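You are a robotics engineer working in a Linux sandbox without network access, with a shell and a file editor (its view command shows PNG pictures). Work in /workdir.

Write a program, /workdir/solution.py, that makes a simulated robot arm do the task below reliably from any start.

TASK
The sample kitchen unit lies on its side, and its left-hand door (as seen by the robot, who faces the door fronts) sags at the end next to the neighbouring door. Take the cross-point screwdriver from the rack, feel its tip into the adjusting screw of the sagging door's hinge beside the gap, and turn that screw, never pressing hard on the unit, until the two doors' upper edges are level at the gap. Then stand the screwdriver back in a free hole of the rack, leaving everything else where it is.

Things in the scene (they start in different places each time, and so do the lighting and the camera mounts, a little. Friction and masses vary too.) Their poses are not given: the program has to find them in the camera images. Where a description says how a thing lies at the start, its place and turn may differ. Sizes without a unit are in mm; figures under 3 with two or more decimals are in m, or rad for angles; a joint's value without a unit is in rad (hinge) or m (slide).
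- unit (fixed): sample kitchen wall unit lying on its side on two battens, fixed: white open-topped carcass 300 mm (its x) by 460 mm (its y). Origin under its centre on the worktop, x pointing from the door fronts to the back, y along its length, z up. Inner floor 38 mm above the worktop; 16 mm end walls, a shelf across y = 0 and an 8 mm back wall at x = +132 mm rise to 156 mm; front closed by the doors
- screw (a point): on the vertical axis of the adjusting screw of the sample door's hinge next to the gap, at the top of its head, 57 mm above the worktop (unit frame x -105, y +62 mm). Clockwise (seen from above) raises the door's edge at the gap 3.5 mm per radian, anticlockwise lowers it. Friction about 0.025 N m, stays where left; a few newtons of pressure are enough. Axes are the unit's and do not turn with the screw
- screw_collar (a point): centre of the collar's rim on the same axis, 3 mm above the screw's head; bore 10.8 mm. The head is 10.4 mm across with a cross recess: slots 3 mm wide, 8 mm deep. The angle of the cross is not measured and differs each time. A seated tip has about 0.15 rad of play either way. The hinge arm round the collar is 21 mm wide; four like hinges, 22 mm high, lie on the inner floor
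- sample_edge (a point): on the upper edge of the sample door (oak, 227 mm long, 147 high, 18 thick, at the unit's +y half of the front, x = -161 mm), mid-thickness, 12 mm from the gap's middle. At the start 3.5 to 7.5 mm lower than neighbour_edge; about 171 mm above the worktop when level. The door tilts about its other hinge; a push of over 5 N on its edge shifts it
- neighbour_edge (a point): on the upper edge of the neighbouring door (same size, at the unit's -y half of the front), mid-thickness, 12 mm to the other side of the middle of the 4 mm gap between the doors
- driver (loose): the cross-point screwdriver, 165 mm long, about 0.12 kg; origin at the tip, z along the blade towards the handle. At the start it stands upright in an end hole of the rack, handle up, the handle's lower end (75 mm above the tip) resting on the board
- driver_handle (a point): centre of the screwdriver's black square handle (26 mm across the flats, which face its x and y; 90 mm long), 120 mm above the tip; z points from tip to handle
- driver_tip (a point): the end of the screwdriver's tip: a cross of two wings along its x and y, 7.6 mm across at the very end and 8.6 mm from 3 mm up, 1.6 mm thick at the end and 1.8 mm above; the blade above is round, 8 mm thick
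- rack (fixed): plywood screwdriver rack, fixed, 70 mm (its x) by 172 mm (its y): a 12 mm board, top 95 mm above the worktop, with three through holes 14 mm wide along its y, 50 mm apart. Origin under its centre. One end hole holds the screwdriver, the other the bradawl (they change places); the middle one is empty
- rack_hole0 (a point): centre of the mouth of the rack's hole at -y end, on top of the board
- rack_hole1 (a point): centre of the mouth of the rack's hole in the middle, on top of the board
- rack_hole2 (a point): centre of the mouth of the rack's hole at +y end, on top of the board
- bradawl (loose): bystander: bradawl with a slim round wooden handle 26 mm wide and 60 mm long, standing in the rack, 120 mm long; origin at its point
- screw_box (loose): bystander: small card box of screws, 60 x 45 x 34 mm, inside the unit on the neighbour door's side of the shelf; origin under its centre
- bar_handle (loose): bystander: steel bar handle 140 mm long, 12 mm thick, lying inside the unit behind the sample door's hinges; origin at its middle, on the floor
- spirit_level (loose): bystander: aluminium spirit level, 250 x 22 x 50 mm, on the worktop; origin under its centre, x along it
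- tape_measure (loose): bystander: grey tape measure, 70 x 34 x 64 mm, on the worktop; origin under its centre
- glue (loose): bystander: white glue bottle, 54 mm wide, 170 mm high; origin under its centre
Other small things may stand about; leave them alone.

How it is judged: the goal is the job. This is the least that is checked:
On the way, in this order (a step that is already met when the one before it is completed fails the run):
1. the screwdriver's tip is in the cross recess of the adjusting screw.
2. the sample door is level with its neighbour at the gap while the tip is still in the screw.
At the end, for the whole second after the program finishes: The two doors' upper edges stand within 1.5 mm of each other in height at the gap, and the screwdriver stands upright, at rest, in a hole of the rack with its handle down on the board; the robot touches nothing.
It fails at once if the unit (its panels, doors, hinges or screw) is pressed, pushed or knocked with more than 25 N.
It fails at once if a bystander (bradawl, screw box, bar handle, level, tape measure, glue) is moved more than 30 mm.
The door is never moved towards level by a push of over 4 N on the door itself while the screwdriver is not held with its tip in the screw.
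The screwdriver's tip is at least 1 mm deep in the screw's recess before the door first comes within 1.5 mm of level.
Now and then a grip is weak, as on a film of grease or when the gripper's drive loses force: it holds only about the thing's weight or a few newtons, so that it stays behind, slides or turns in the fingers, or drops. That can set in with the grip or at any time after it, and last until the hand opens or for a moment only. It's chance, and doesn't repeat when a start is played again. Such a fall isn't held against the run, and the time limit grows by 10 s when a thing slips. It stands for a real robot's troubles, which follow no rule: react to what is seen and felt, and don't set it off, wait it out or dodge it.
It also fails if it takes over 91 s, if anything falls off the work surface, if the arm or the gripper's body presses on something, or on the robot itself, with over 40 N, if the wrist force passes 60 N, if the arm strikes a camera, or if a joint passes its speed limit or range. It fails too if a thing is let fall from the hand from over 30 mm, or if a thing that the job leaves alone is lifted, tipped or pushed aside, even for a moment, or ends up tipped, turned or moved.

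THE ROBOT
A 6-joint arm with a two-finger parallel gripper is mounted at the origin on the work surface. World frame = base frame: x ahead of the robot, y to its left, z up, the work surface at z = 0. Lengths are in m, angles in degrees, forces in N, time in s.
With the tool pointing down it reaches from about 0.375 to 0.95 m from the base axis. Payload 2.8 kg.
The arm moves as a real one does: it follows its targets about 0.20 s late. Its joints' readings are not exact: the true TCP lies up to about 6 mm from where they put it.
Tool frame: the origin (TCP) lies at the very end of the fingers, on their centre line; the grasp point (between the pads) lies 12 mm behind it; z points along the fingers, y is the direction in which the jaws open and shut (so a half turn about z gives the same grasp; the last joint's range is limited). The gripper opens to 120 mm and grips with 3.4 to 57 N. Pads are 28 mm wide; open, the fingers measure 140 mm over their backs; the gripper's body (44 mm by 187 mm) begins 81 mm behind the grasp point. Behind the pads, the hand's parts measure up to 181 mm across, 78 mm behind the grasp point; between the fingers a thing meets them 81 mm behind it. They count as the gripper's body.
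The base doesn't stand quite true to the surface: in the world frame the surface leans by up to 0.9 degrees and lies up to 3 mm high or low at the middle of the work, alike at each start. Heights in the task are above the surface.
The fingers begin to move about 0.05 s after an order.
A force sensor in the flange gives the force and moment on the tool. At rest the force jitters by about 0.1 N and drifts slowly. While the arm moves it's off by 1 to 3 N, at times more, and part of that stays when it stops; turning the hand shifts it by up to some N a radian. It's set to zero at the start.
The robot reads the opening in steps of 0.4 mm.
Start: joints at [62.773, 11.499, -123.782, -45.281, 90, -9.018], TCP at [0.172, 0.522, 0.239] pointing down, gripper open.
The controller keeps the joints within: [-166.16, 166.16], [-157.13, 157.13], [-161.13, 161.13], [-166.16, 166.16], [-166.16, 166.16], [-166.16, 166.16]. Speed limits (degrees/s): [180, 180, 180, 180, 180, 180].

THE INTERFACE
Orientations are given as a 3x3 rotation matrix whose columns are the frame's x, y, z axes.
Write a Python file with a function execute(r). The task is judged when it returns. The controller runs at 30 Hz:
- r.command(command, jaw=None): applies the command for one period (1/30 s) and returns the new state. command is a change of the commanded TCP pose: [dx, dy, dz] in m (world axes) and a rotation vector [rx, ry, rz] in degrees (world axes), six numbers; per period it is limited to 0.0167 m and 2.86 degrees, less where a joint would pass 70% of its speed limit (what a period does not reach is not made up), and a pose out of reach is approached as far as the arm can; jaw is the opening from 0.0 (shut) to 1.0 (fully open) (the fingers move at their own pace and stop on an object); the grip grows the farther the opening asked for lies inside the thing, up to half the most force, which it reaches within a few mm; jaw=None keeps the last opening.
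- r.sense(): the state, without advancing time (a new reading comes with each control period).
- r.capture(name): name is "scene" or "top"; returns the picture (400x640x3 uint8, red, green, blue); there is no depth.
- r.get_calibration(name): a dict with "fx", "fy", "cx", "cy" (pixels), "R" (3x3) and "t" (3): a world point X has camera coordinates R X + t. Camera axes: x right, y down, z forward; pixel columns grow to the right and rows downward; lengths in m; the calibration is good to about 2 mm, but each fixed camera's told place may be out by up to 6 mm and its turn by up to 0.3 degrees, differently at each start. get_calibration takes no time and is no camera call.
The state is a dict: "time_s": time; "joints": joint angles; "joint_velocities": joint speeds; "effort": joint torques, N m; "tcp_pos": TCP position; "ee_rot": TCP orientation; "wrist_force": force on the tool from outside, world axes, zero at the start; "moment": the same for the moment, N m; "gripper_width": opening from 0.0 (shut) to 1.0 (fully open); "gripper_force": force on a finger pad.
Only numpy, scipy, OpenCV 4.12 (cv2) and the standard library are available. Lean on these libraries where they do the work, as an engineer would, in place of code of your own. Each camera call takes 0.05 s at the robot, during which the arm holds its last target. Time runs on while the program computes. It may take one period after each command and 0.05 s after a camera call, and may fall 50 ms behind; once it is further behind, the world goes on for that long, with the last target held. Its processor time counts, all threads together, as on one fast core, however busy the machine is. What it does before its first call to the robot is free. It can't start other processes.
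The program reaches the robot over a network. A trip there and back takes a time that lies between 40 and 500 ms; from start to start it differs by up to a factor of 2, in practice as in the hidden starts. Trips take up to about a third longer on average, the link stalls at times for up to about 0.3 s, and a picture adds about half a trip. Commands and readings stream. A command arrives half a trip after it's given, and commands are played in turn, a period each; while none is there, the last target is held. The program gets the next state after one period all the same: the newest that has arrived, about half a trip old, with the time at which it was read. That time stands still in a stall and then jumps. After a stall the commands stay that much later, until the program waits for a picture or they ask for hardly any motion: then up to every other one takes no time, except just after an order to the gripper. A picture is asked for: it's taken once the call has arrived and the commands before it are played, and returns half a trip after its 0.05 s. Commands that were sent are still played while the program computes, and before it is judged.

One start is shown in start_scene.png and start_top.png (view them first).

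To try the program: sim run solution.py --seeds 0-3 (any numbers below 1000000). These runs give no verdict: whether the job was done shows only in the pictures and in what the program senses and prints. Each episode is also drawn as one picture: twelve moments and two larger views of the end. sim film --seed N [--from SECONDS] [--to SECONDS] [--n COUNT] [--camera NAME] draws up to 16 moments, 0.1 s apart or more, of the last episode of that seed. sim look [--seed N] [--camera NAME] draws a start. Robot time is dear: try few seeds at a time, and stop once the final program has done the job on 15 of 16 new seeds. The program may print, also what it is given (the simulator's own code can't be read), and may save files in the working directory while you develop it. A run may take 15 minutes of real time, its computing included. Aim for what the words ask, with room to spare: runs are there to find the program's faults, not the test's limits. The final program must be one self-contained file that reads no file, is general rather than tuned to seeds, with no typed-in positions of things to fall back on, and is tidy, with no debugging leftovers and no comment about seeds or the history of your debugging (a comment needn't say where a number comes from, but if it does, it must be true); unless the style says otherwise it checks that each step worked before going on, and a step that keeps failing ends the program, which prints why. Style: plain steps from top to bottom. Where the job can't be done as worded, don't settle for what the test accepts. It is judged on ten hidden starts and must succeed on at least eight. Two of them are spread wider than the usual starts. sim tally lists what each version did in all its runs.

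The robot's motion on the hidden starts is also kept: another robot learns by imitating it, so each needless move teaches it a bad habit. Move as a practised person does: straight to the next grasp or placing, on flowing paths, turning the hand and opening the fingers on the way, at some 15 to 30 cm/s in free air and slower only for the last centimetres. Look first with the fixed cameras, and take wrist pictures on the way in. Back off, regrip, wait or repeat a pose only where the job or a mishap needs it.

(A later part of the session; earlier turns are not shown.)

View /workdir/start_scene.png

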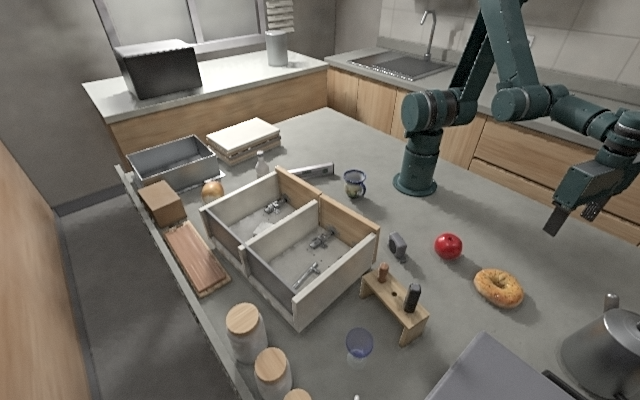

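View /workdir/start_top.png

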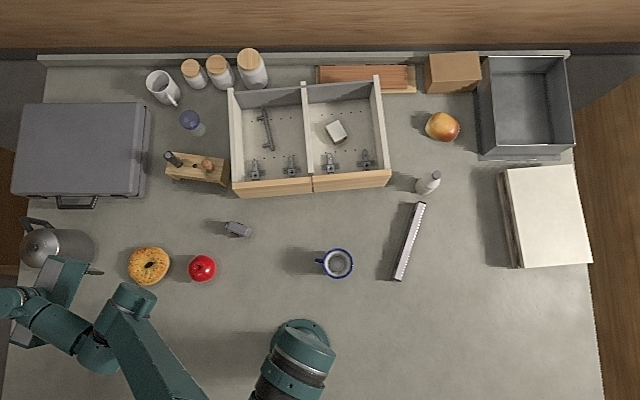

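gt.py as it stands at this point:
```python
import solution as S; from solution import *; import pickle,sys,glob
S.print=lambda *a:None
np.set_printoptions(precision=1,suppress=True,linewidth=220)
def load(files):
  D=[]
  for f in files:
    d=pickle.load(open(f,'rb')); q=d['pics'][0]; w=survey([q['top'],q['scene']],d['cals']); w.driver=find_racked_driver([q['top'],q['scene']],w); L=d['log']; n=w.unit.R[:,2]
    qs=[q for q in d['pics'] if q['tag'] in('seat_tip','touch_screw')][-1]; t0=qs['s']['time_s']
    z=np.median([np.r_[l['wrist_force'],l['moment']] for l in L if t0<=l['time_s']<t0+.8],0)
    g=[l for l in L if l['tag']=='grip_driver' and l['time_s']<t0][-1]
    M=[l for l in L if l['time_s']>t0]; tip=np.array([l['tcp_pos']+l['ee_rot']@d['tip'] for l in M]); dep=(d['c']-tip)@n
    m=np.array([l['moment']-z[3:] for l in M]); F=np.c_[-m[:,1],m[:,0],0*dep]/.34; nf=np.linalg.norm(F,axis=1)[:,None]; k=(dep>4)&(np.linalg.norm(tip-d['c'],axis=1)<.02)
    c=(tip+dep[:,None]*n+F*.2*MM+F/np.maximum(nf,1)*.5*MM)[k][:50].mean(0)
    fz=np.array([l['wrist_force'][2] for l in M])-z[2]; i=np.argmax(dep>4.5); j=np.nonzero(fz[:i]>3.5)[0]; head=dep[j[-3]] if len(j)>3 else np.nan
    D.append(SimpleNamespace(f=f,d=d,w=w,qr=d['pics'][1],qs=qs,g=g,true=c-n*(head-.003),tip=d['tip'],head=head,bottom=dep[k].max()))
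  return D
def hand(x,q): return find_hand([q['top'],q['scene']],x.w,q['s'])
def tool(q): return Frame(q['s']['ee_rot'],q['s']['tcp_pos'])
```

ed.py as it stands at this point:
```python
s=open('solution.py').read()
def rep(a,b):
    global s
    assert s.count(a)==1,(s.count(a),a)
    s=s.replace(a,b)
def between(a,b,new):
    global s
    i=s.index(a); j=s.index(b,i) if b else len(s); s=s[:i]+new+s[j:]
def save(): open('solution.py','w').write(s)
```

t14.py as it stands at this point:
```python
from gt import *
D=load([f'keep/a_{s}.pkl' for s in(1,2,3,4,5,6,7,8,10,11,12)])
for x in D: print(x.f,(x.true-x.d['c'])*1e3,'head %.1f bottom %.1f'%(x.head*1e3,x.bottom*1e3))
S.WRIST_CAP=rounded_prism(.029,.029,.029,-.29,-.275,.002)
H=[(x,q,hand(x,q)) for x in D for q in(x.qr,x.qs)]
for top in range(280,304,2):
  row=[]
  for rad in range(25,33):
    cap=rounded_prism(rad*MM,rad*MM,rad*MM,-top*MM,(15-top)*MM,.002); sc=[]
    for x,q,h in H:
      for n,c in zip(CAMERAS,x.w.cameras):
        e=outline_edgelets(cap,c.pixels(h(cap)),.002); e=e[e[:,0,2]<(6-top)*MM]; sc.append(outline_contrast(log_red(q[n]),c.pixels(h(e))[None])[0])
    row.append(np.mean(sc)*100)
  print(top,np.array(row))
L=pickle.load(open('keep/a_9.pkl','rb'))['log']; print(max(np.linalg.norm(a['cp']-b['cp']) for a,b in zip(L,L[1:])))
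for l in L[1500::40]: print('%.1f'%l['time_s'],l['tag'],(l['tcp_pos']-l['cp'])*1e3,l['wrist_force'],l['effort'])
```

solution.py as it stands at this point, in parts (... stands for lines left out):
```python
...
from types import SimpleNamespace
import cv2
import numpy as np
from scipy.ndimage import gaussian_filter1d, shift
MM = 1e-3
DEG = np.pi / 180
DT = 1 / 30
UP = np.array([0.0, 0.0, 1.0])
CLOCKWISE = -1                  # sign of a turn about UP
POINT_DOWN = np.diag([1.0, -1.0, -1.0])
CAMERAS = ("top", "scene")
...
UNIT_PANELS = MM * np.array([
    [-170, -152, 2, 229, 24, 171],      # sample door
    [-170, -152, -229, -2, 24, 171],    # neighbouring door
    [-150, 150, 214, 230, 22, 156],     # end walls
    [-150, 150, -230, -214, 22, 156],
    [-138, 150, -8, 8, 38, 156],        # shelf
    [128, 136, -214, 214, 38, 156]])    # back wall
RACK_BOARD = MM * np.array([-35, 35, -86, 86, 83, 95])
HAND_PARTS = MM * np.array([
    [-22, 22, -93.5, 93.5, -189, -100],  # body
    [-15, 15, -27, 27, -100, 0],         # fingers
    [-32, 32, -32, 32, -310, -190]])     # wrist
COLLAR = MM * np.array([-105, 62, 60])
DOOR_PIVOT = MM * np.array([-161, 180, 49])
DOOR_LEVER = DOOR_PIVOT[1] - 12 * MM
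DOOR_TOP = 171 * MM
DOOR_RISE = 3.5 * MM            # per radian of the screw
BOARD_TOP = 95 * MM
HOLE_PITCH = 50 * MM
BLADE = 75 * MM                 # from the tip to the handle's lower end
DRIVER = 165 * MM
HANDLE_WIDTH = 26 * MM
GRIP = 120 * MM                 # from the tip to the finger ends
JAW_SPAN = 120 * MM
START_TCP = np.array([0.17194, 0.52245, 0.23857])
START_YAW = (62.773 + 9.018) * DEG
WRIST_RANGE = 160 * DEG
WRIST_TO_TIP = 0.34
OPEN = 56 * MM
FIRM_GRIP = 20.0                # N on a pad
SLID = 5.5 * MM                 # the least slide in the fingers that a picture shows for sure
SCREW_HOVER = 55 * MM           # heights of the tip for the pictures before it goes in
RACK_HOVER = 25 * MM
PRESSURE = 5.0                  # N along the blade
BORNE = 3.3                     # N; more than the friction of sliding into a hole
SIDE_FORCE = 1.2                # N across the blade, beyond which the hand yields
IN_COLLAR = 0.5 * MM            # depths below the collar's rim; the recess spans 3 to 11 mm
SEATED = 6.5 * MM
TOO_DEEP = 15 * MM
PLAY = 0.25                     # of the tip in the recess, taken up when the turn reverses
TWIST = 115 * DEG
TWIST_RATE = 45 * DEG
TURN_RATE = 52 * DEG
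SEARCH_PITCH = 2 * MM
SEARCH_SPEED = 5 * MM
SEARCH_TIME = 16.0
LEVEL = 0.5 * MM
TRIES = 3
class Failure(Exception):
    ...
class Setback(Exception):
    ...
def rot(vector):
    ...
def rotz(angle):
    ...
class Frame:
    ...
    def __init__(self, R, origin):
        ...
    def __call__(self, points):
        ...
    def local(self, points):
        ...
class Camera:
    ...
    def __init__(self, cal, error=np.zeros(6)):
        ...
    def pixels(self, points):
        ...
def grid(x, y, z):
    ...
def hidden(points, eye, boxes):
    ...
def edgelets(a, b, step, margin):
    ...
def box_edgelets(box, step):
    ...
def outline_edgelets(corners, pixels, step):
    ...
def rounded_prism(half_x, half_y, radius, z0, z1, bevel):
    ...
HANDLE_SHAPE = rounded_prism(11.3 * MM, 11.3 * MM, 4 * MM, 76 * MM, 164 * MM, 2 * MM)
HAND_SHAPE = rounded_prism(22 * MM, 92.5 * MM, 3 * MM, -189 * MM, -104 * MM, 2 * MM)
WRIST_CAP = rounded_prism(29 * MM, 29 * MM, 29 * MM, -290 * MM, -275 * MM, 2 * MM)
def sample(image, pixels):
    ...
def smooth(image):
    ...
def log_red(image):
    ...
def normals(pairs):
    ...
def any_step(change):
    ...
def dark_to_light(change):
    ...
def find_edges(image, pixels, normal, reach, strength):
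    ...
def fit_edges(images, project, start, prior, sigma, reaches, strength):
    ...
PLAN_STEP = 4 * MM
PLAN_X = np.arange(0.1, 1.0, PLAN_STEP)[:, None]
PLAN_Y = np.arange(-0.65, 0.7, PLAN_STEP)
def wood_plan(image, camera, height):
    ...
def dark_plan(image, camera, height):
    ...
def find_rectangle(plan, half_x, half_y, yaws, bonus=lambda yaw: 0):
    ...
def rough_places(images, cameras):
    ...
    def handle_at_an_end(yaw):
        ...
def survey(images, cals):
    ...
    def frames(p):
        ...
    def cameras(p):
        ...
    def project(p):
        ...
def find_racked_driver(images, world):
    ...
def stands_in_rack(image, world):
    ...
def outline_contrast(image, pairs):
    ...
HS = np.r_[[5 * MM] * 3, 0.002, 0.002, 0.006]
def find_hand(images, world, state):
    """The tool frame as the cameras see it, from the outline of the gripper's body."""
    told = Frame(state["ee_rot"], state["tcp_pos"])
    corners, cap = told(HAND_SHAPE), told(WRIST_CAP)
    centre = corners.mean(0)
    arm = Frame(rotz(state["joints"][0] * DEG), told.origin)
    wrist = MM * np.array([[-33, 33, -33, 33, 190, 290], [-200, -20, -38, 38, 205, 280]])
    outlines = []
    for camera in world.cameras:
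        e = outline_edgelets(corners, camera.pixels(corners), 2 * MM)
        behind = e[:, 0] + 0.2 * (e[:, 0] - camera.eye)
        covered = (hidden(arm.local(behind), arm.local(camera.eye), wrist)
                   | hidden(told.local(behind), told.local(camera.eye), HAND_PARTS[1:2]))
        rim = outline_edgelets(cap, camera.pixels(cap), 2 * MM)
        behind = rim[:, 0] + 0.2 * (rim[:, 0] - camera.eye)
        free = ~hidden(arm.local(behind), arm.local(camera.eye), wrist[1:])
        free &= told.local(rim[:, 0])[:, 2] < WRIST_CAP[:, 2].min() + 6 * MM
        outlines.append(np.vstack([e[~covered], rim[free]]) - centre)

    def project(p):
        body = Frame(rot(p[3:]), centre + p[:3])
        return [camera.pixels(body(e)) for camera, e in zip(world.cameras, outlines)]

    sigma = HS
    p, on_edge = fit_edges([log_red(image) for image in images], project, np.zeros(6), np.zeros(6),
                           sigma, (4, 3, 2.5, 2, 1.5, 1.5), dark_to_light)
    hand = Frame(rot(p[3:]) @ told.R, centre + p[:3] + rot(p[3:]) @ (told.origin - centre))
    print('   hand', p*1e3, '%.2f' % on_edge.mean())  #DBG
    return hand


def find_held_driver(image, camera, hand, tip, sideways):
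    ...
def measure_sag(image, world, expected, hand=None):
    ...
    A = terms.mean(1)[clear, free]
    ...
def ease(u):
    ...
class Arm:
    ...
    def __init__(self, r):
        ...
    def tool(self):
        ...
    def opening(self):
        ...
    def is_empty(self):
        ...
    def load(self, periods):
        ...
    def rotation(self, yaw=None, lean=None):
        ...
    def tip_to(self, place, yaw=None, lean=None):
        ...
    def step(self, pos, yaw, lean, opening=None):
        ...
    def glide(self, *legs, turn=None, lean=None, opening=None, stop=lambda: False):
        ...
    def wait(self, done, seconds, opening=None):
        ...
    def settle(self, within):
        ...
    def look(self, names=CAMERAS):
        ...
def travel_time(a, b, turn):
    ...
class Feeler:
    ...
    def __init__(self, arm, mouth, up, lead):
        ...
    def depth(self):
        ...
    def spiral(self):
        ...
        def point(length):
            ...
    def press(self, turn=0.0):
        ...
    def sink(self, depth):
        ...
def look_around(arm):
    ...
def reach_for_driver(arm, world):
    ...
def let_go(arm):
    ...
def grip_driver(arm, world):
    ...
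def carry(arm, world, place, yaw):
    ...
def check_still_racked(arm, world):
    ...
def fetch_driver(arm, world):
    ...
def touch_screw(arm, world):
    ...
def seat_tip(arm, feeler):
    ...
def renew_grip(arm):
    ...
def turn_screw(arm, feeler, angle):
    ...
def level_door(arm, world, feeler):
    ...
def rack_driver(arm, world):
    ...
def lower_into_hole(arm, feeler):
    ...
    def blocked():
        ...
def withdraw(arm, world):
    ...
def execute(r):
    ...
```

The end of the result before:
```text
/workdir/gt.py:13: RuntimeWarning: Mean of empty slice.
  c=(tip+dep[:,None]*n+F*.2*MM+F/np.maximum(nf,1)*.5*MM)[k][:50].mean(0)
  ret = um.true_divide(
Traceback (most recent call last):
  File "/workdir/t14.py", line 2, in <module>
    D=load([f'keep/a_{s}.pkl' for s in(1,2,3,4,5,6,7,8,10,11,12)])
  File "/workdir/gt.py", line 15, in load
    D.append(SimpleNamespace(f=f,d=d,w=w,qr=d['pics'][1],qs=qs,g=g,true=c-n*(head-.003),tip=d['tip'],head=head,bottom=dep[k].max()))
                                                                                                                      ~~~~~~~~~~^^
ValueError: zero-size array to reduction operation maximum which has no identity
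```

```bash
cd /workdir; python3 - <<'E'
import pickle,numpy as np
for s in range(1,13):
    d=pickle.load(open(f'keep/a_{s}.pkl','rb')); print(s,d.get('c'),d.get('tip'),[(q['tag'][:5],round(q['s']['time_s'])) for q in d['pics']][:6],min(np.linalg.norm(l['tcp_pos']+l['ee_rot']@d['tip']-d['c']) for l in d['log']))
E
```

```text
1 [0.5311687  0.01802363 0.05709663] [-0.00035924  0.          0.12063247] [('look_', 0), ('reach', 4), ('seat_', 9), ('level', 14), ('level', 17), ('rack_', 21)] 0.0002773161595870354
2 [ 0.46418045 -0.10277285  0.05863757] [-0.00214883  0.          0.11931709] [('look_', 0), ('reach', 4), ('seat_', 10), ('level', 15), ('level', 17), ('rack_', 21)] 0.00012538452901421967
3 [ 0.48515532 -0.03703282  0.0594707 ] [0.00199491 0.         0.11977524] [('look_', 0), ('reach', 4), ('seat_', 10), ('level', 24), ('level', 27), ('rack_', 33)] 0.00030497074371489664
4 [ 0.5181929  -0.01698377  0.05841185] [0.00037038 0.         0.11863661] [('look_', 0), ('reach', 4), ('seat_', 9), ('level', 15), ('level', 17), ('level', 18)] 0.00033694524179189765
5 [ 0.54993248 -0.03454749  0.058109  ] [0.00294498 0.         0.12      ] [('look_', 0), ('reach', 4), ('touch', 9), ('level', 13), ('level', 17), ('level', 18)] 7.62541464419613e-05
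6 [ 0.52833719 -0.13284545  0.05880931] [0.00094893 0.         0.11625234] [('look_', 0), ('reach', 4), ('touch', 9), ('level', 17), ('level', 19), ('rack_', 23)] 0.0017207537366967344
7 [ 0.53584403 -0.02057834  0.05824375] [-0.00157617  0.          0.12      ] [('look_', 0), ('reach', 3), ('touch', 9), ('level', 14), ('level', 16), ('rack_', 21)] 9.090728081083025e-05
8 [0.47804954 0.01473687 0.05852385] [0.00258472 0.         0.12      ] [('look_', 1), ('reach', 4), ('touch', 10), ('level', 15), ('level', 17), ('rack_', 20)] 0.00028478892361882564
9 [ 0.55431204 -0.03570963  0.05625639] [-0.00014587  0.          0.11080582] [('look_', 0), ('reach', 4), ('touch', 10), ('rack_', 40), ('rack_', 44), ('touch', 55)] 0.0013547984272115313
10 [0.54256889 0.01513609 0.05646722] [-0.00165207  0.          0.12      ] [('look_', 0), ('reach', 4), ('touch', 9), ('level', 14), ('level', 17), ('rack_', 20)] 7.067552511676826e-05
11 [ 0.4808174  -0.08466391  0.05794992] [0.00098405 0.         0.12      ] [('look_', 1), ('reach', 4), ('touch', 10), ('level', 14), ('level', 17), ('rack_', 21)] 0.0004007803909804307
12 [ 0.49820162 -0.04029367  0.05819381] [-0.00251183  0.          0.12      ] [('look_', 0), ('reach', 5), ('touch', 10), ('level', 15), ('level', 17), ('rack_', 21)] 0.00011729626072034502
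```

```bash
cd /workdir; sed -i 's/dep>4.5/dep>.0045/; s/dep>4)/dep>.004)/' gt.py; python3 t14.py
```

```text
keep/a_1.pkl [-2.  -2.6 -0.9] head 3.9 bottom 11.0
keep/a_2.pkl [-1.5 -1.3  1.2] head 1.8 bottom 9.4
keep/a_3.pkl [0.5 1.  0.7] head 2.3 bottom 9.7
keep/a_4.pkl [ 1.5 -1.   2.7] head 0.2 bottom 7.6
keep/a_5.pkl [ 0.1 -0.2  1. ] head 2.0 bottom 14.7
keep/a_6.pkl [-2.2 -0.1  1.7] head 1.3 bottom 9.2
keep/a_7.pkl [ 0.1 -0.2  0.5] head 2.5 bottom 10.3
keep/a_8.pkl [-1.  -0.9  2.1] head 0.9 bottom 8.1
keep/a_10.pkl [-1.  -0.9  2.4] head 0.6 bottom 8.1
keep/a_11.pkl [-0.5 -0.9  2.6] head 0.4 bottom 7.9
keep/a_12.pkl [-0.6 -0.9  0.7] head 2.4 bottom 10.1
280 [2.4 3.3 4.8 6.1 6.7 6.4 5.5 4.5]
282 [1.4 2.6 4.9 6.7 7.5 7.  5.7 4.7]
284 [1.2 2.9 5.8 7.8 8.3 7.3 5.5 3.9]
286 [1.4 3.5 6.5 8.2 7.9 5.8 2.8 0.3]
288 [ 1.2  3.5  6.1  6.7  5.   1.7 -1.6 -3.5]
290 [ 0.4  3.1  5.   4.6  2.2 -0.7 -2.6 -3. ]
292 [ 1.3  4.2  5.5  4.6  2.1 -0.2 -1.7 -1.9]
294 [ 4.6  6.6  6.2  3.9  1.2 -0.6 -1.5 -1.3]
296 [ 6.   6.   4.5  2.5  0.5 -0.7 -1.  -0.4]
298 [5.4 4.6 3.1 1.6 0.5 0.1 0.2 0.3]
300 [4.  3.2 2.4 1.8 1.2 0.6 0.3 0.2]
302 [3.1 2.8 2.4 1.8 1.  0.5 0.3 0.2]
0.02825128470057987
52.5 carry [  2.6  24.2 -65.7] [ 0.1  1.2 -1.5] [-11.6 -55.6  25.6  -0.8   0.9  -0.8]
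53.9 carry [ 9.2 62.9 -5.8] [-1.4  1.9  0.2] [-10.4 -40.2  10.8  -7.1  -0.9  -1. ]
55.6 __init__ [ 5.1  0.7 -0. ] [-0.4  2.  -1.2] [-10.2  -7.7   6.8  -7.1  -0.9  -0.9]
57.0 seat_tip [ 7.6 -3.7 -5.6] [-7.1 -1.  28.9] [ -8.6 -16.1  -2.4  -1.7   0.1   0.9]
58.8 turn_screw [ 6.1 -3.8 -6.2] [-8.5 -1.6 27.8] [ -8.9 -31.2  -0.9   2.3   2.    1.2]
60.1 turn_screw [ 5.5 -1.3 -4.4] [-6.3  0.7 22.9] [-7.  -4.3 -2.1 -3.6  0.7  1. ]
61.9 turn_screw [ 6.5 -1.8 -4.2] [-4.8  0.3 22.7] [-5.9 -1.7 -3.6 -3.3  0.7 -1.1]
63.4 turn_screw [ 6.7 -1.9 -4.1] [-4.7 -0.3 22. ] [-3.8 -3.7 -3.7 -3.1  0.3  1.1]
65.2 turn_screw [ 6.9 -1.8 -4.5] [-2.7  0.2 23.5] [-2.8 -8.4 -3.5 -2.8  0.3 -0.8]
66.7 turn_screw [ 7.  -2.7 -4.8] [-4.9 -1.4 25.1] [ -2.7 -13.6  -3.9  -2.1   0.3  -1. ]
68.3 turn_screw [ 7.2 -2.5 -4.5] [-3.1  0.1 24. ] [ -0.9 -10.4  -5.   -2.8   0.3   1.2]
69.8 turn_screw [ 7.3 -2.6 -4.5] [-3.7 -0.2 25. ] [ -1.1 -16.5  -4.8  -2.2   0.3  -1.1]
71.2 carry [ -9.9 -35.6 -67.8] [-2.6 -1.9 -1.4] [ 11.9 -40.9  25.2  -0.7   0.3   0.9]
72.5 carry [-11.6 -74.1  -9.3] [-3.1 -1.4 -2.8] [  9.7 -11.6  27.6  -1.    0.9   1.1]
74.1 rack_driver [  0.1   0.9 -11.4] [-3.7 -1.4 -1.1] [ -7.3 -20.4  11.   -4.4   1.   -0.9]
75.4 rack_driver [ -0.3   0.  -12.6] [-3.8 -0.8 -1.2] [-10.2 -48.2  25.7  -1.1   1.   -0.8]
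76.7 __init__ [  0.2   0.1 -11. ] [-4.3 -0.9 -0.2] [ -8.5 -19.1   8.4  -7.    1.   -0.5]
78.1 sink [ 6.8  2.5 -5.1] [-15.7  -7.4  34.2] [-5.8  5.5 -0.4 -4.7  0.9 -0.2]
79.4 rack_driver [ -0.1   0.  -18.1] [-4.6 -0.2 -1.3] [ -5.7 -54.4  25.5  -1.1   0.9  -0.1]
81.0 __init__ [ 1.2  4.2 -1. ] [-3.5 -0.3 -0.5] [-10.  -16.5   6.9  -6.9   0.8  -0.8]
82.3 __init__ [  2.    1.1 -14.2] [-6.2 -1.7  8.1] [-10.3 -14.1   5.7  -6.    0.7  -0.8]
83.6 rack_driver [ 10.1   4.4 -26.6] [ 1.8  1.4 23.7] [-10.  -38.6   6.8   6.    0.7  -0.7]
85.0 rack_driver [  0.2  -0.2 -19.7] [-4.3 -1.2 -0.9] [-10.2 -54.5  25.5  -1.1   0.4  -0.4]
86.5 __init__ [  2.4   1.5 -15. ] [-6.3 -2.5  9.8] [-11.1 -13.7   5.4  -5.9  -0.   -0.6]
87.8 lower_into_hole [ 2.9  1.6 -6.6] [-5.9 -2.1 10.1] [-11.1 -13.1   5.   -5.8  -0.   -0.7]
89.2 rack_driver [ -2.6  -0.8 -36. ] [-4.3 -2.9 -1.6] [ -9.2 -55.6  25.7  -1.2  -0.1  -0.8]
```

```bash
cd /workdir; cat > t15.py <<'E'
from gt import *
D=load([f'keep/a_{s}.pkl' for s in(1,2,3,4,5,6,7,8,10,11,12)]); pickle.dump(D,open('data/D.pkl','wb'))
A=[];B=[]
for x in D[:8]:
    q=x.qs; h=tool(q); h=Frame(h.R,h.origin+x.w.unit(COLLAR)-x.true); c=x.w.cameras[1]; z=-h.R[:,2]; a=np.cross(z,c.eye-h.origin); a/=np.linalg.norm(a)
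    im=sample(q['scene'],c.pixels(h.origin+np.arange(-120,120)[None,:,None]*a/2e3+np.arange(660,-280,-1)[:,None,None]*z/2e3))[...,::-1].copy(); im[::10,120]=(0,0,255); im[60::100,::5]=(0,255,0); A.append(im)
    u=np.arange(120,-120,-1)/2e3; im=sample(q['top'],x.w.cameras[0].pixels(h.origin+z*.28+grid(u[:,None],u,0)))[...,::-1].copy(); cv2.circle(im,(120,120),58,(0,0,255)); B.append(im)
cv2.imwrite('pics/h.png',(255*(np.vstack([np.hstack(A),np.hstack(B)])/255)**.7).astype(np.uint8))
E
python3 t15.py
```

View /workdir/pics/h.png

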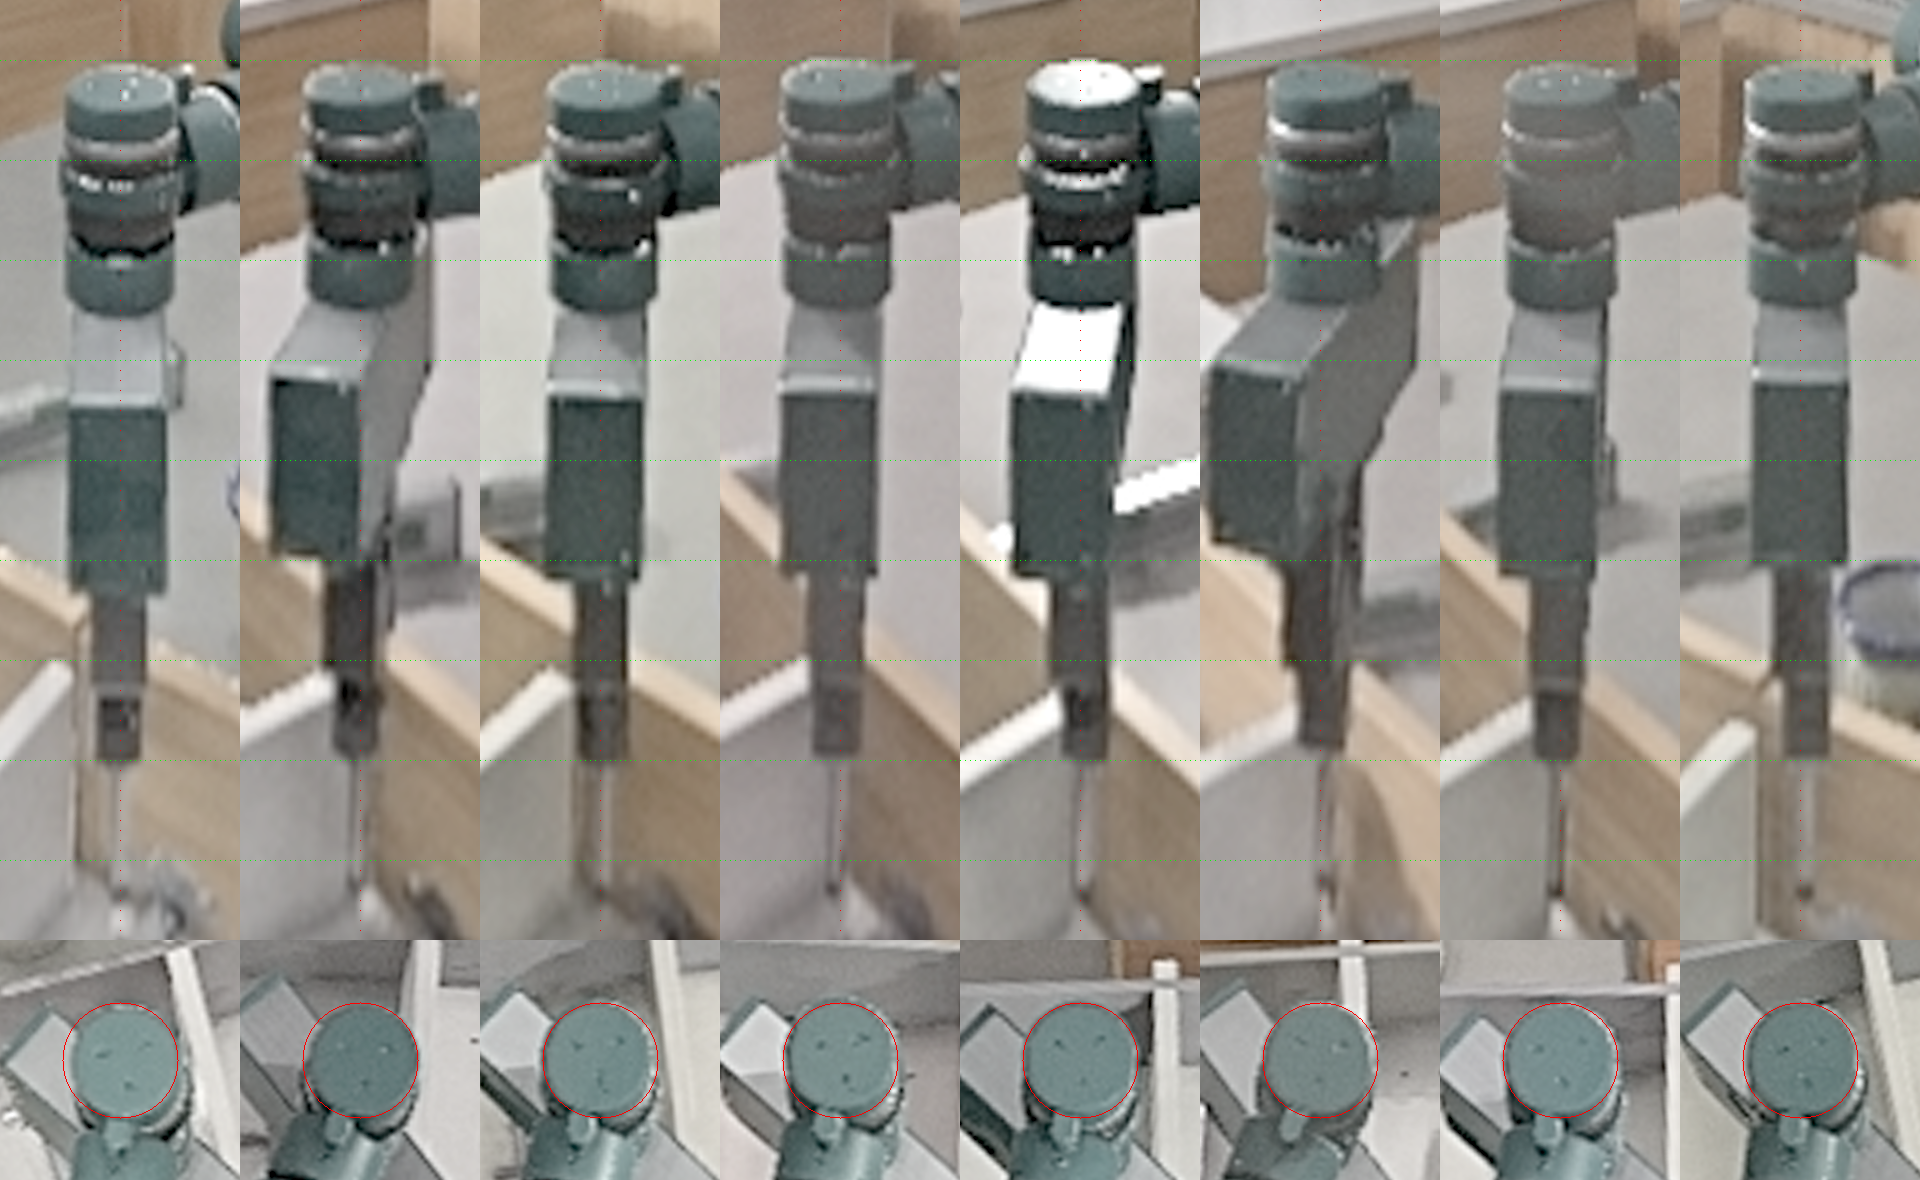

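```bash
cd /workdir; python3 - <<'E'
from ed import *
rep("fit_edges([log_red(image) for image in images], project, np.zeros(6), np.zeros(6),\n                           sigma, (4, 3, 2.5, 2, 1.5, 1.5), dark_to_light)","fit_edges([HF(image) for image in images], project, np.zeros(6), np.zeros(6),\n                           sigma, (4, 3, 2.5, 2, 1.5, 1.5), HE)")
save()
E
cat > t16.py <<'E'
from gt import *
cv2.setNumThreads(1)
D=pickle.load(open('data/D.pkl','rb'))
d=pickle.load(open('keep/a_9.pkl','rb')); q=d['pics'][0]; x9=SimpleNamespace(w=survey([q['top'],q['scene']],d['cals']),qr=d['pics'][1],qs=d['pics'][2])
kin=[]
for x in D:
    e=(x.w.driver.tip-(x.g['tcp_pos']+x.g['ee_rot']@x.tip)); kin.append((x.true-(x.w.unit(COLLAR)-e))); x.e=e
kin=np.array(kin)*1e3; print('kinematic',kin.mean(0),kin.std(0),kin[:,2])
def mix(k): return lambda im:np.log(smooth(im[...,0])+20)-k*np.log(smooth(im[...,1])+20)
F={'red':(mix(0),dark_to_light),'mix.7':(mix(.7),lambda c:2*dark_to_light(c)),'mix1':(mix(1),lambda c:3*dark_to_light(c)),'ycc':(lambda im:cv2.cvtColor(smooth(im),cv2.COLOR_RGB2YCrCb),any_step),
 'ycc9':(lambda im:cv2.cvtColor(smooth(im),cv2.COLOR_RGB2YCrCb),lambda c:np.sqrt(c**2@[1,16,4]))}
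def ev(a):
    f,top,rad,tilt=a; S.HF,S.HE=F[f]; S.WRIST_CAP=rounded_prism(rad*MM,rad*MM,rad*MM,-top*MM,(15-top)*MM,.002); S.HS=np.r_[.003,.003,.002,tilt,tilt,.004]; E=[];R=[]
    for x in D:
        h=hand(x,x.qs); tip,_=find_held_driver(x.qs['scene'],x.w.cameras[1],h,GRIP*UP,7*MM); tip[2]=x.tip[2]; t=tool(x.qs); e=h(tip)-t(x.tip); E.append((x.true-(x.w.unit(COLLAR)-e))@rotz(.85))
        er=hand(x,x.qr).origin-x.qr['s']['tcp_pos']; R.append([(er-x.e)@x.g['ee_rot'][:,0],er[2],e[2],er[2]-e[2]])
    E=np.array(E)*1e3;R=np.array(R)*1e3; return f'{a} depth,lat,z {E.mean(0)} {E.std(0)} rack across,zr,zs,dz {R.mean(0)} {R.std(0)} s9 {[(hand(x9,q).origin-q["s"]["tcp_pos"])*1e3 for q in(x9.qr,x9.qs)]}'
from multiprocessing import Pool
with Pool(4) as p: print('\n'.join(p.map(ev,[(f,top,rad,t) for f in F for top,rad in((281,27.5),(283,28)) for t in(.0005,.002)])))
E
OMP_NUM_THREADS=1 python3 t16.py
```

```text
kinematic [-2.4  0.8 -0.3] [1.6 1.8 1.1] [ 0.7  0.6 -1.3  0.3 -0.2 -2.2 -0.2 -2.4  1.  -0.5  0.5]
('red', 281, 27.5, 0.0005) depth,lat,z [-0.7 -0.3  1.9] [1.3 1.2 1.2] rack across,zr,zs,dz [-0.1  1.6  2.6 -1.1] [1.5 0.5 0.9 0.9] s9 [array([-1.2,  3.1, -1.6]), array([4.5, 4. , 0.6])]
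('red', 281, 27.5, 0.002) depth,lat,z [-0.9 -0.4  1.9] [1.2 1.2 1.1] rack across,zr,zs,dz [-0.1  1.6  2.6 -1. ] [1.6 0.5 0.9 0.9] s9 [array([-1.4,  3.2, -1.6]), array([4.6, 3.9, 0.5])]
('red', 283, 28, 0.0005) depth,lat,z [-0.8 -0.3  1.4] [1.2 1.2 1. ] rack across,zr,zs,dz [ 0.   1.9  2.2 -0.2] [1.5 0.9 0.7 1.1] s9 [array([-1.1,  3.1, -1.5]), array([4.4, 4. , 1.5])]
('red', 283, 28, 0.002) depth,lat,z [-0.9 -0.4  1.4] [1.1 1.2 1.1] rack across,zr,zs,dz [-0.1  2.   2.2 -0.2] [1.5 0.9 0.7 1.2] s9 [array([-1.3,  3.2, -1.4]), array([4.3, 3.9, 1.7])]
('mix.7', 281, 27.5, 0.0005) depth,lat,z [-0.7 -0.3  2.1] [1.3 1.2 1.2] rack across,zr,zs,dz [ 0.1  1.6  2.9 -1.3] [1.6 0.8 1.  1.2] s9 [array([-1. ,  3. , -1.3]), array([4.5, 4. , 0.7])]
('mix.7', 281, 27.5, 0.002) depth,lat,z [-0.9 -0.4  2.1] [1.2 1.2 1.2] rack across,zr,zs,dz [ 0.   1.6  2.9 -1.3] [1.6 0.8 1.  1.1] s9 [array([-1.2,  3.1, -1.3]), array([4.6, 3.9, 0.6])]
('mix.7', 283, 28, 0.0005) depth,lat,z [-0.8 -0.3  1.5] [1.2 1.2 1.1] rack across,zr,zs,dz [ 0.1  2.2  2.3 -0.2] [1.5 0.9 0.7 1.2] s9 [array([-0.8,  3.1, -1.1]), array([4.5, 4.1, 1.1])]
('mix.7', 283, 28, 0.002) depth,lat,z [-1.  -0.4  1.6] [1.1 1.2 1.1] rack across,zr,zs,dz [-0.   2.2  2.3 -0.2] [1.6 1.  0.7 1.2] s9 [array([-1.1,  3.2, -1.1]), array([4.5, 3.9, 1.2])]
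('mix1', 281, 27.5, 0.0005) depth,lat,z [ 0.4 -0.2  0.8] [2.1 1.2 2.8] rack across,zr,zs,dz [0.2 2.4 1.6 0.8] [1.6 1.5 2.8 3. ] s9 [array([-0.2,  2.2, -0.1]), array([1.9, 4.5, 1.8])]
('mix1', 281, 27.5, 0.002) depth,lat,z [ 0.3 -0.3  0.8] [2.  1.2 2.8] rack across,zr,zs,dz [0.2 2.4 1.6 0.9] [1.6 1.5 2.8 3. ] s9 [array([-0.1,  2.1, -0.2]), array([1.9, 4.6, 1.8])]
('mix1', 283, 28, 0.0005) depth,lat,z [-0.7 -0.3  1.9] [2.  1.2 3. ] rack across,zr,zs,dz [ 0.2  2.4  2.7 -0.2] [1.7 2.  2.9 4. ] s9 [array([3.1, 4. , 4.8]), array([2.4, 4.5, 2.7])]
('mix1', 283, 28, 0.002) depth,lat,z [-0.7 -0.3  1.9] [2.  1.2 3. ] rack across,zr,zs,dz [ 0.2  2.4  2.6 -0.2] [1.7 2.  2.9 3.9] s9 [array([3.2, 3.8, 4.9]), array([2.3, 4.5, 3.1])]
('ycc', 281, 27.5, 0.0005) depth,lat,z [-0.7 -0.3  1.5] [1.2 1.2 1. ] rack across,zr,zs,dz [ 0.   0.5  2.3 -1.8] [1.6 1.3 0.8 1.6] s9 [array([1.6, 4.3, 0.7]), array([ 4.7,  4.5, -0.2])]
('ycc', 281, 27.5, 0.002) depth,lat,z [-0.9 -0.4  1.6] [1.2 1.2 1. ] rack across,zr,zs,dz [ 0.   0.5  2.3 -1.8] [1.7 1.3 0.8 1.6] s9 [array([1.4, 4.3, 0.7]), array([ 4.8,  4.4, -0.1])]
('ycc', 283, 28, 0.0005) depth,lat,z [-0.7 -0.3  1.4] [1.2 1.2 1. ] rack across,zr,zs,dz [ 0.1  0.6  2.1 -1.5] [1.5 1.2 0.6 1.4] s9 [array([1.5, 4.3, 0.8]), array([4.6, 4.5, 0.6])]
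('ycc', 283, 28, 0.002) depth,lat,z [-0.9 -0.4  1.4] [1.1 1.2 1. ] rack across,zr,zs,dz [ 0.   0.6  2.2 -1.5] [1.6 1.3 0.6 1.5] s9 [array([1.3, 4.4, 0.9]), array([4.6, 4.3, 0.7])]
('ycc9', 281, 27.5, 0.0005) depth,lat,z [-0.7 -0.3  1.7] [1.3 1.2 0.9] rack across,zr,zs,dz [ 0.   0.7  2.5 -1.8] [1.6 1.3 0.9 1.6] s9 [array([2.1, 4.5, 1.3]), array([ 4.7,  4.5, -0.1])]
('ycc9', 281, 27.5, 0.002) depth,lat,z [-0.9 -0.4  1.7] [1.3 1.2 0.9] rack across,zr,zs,dz [ 0.   0.7  2.5 -1.8] [1.6 1.3 0.8 1.6] s9 [array([2. , 4.6, 1.3]), array([ 4.8,  4.4, -0.2])]
('ycc9', 283, 28, 0.0005) depth,lat,z [-0.8 -0.3  1.5] [1.2 1.2 1. ] rack across,zr,zs,dz [ 0.   0.7  2.3 -1.5] [1.5 1.2 0.6 1.4] s9 [array([1.9, 4.4, 1.2]), array([4.5, 4.4, 1. ])]
('ycc9', 283, 28, 0.002) depth,lat,z [-0.9 -0.4  1.5] [1.1 1.2 1. ] rack across,zr,zs,dz [-0.   0.8  2.3 -1.5] [1.6 1.2 0.6 1.4] s9 [array([1.7, 4.5, 1.3]), array([4.4, 4.2, 1.4])]
```

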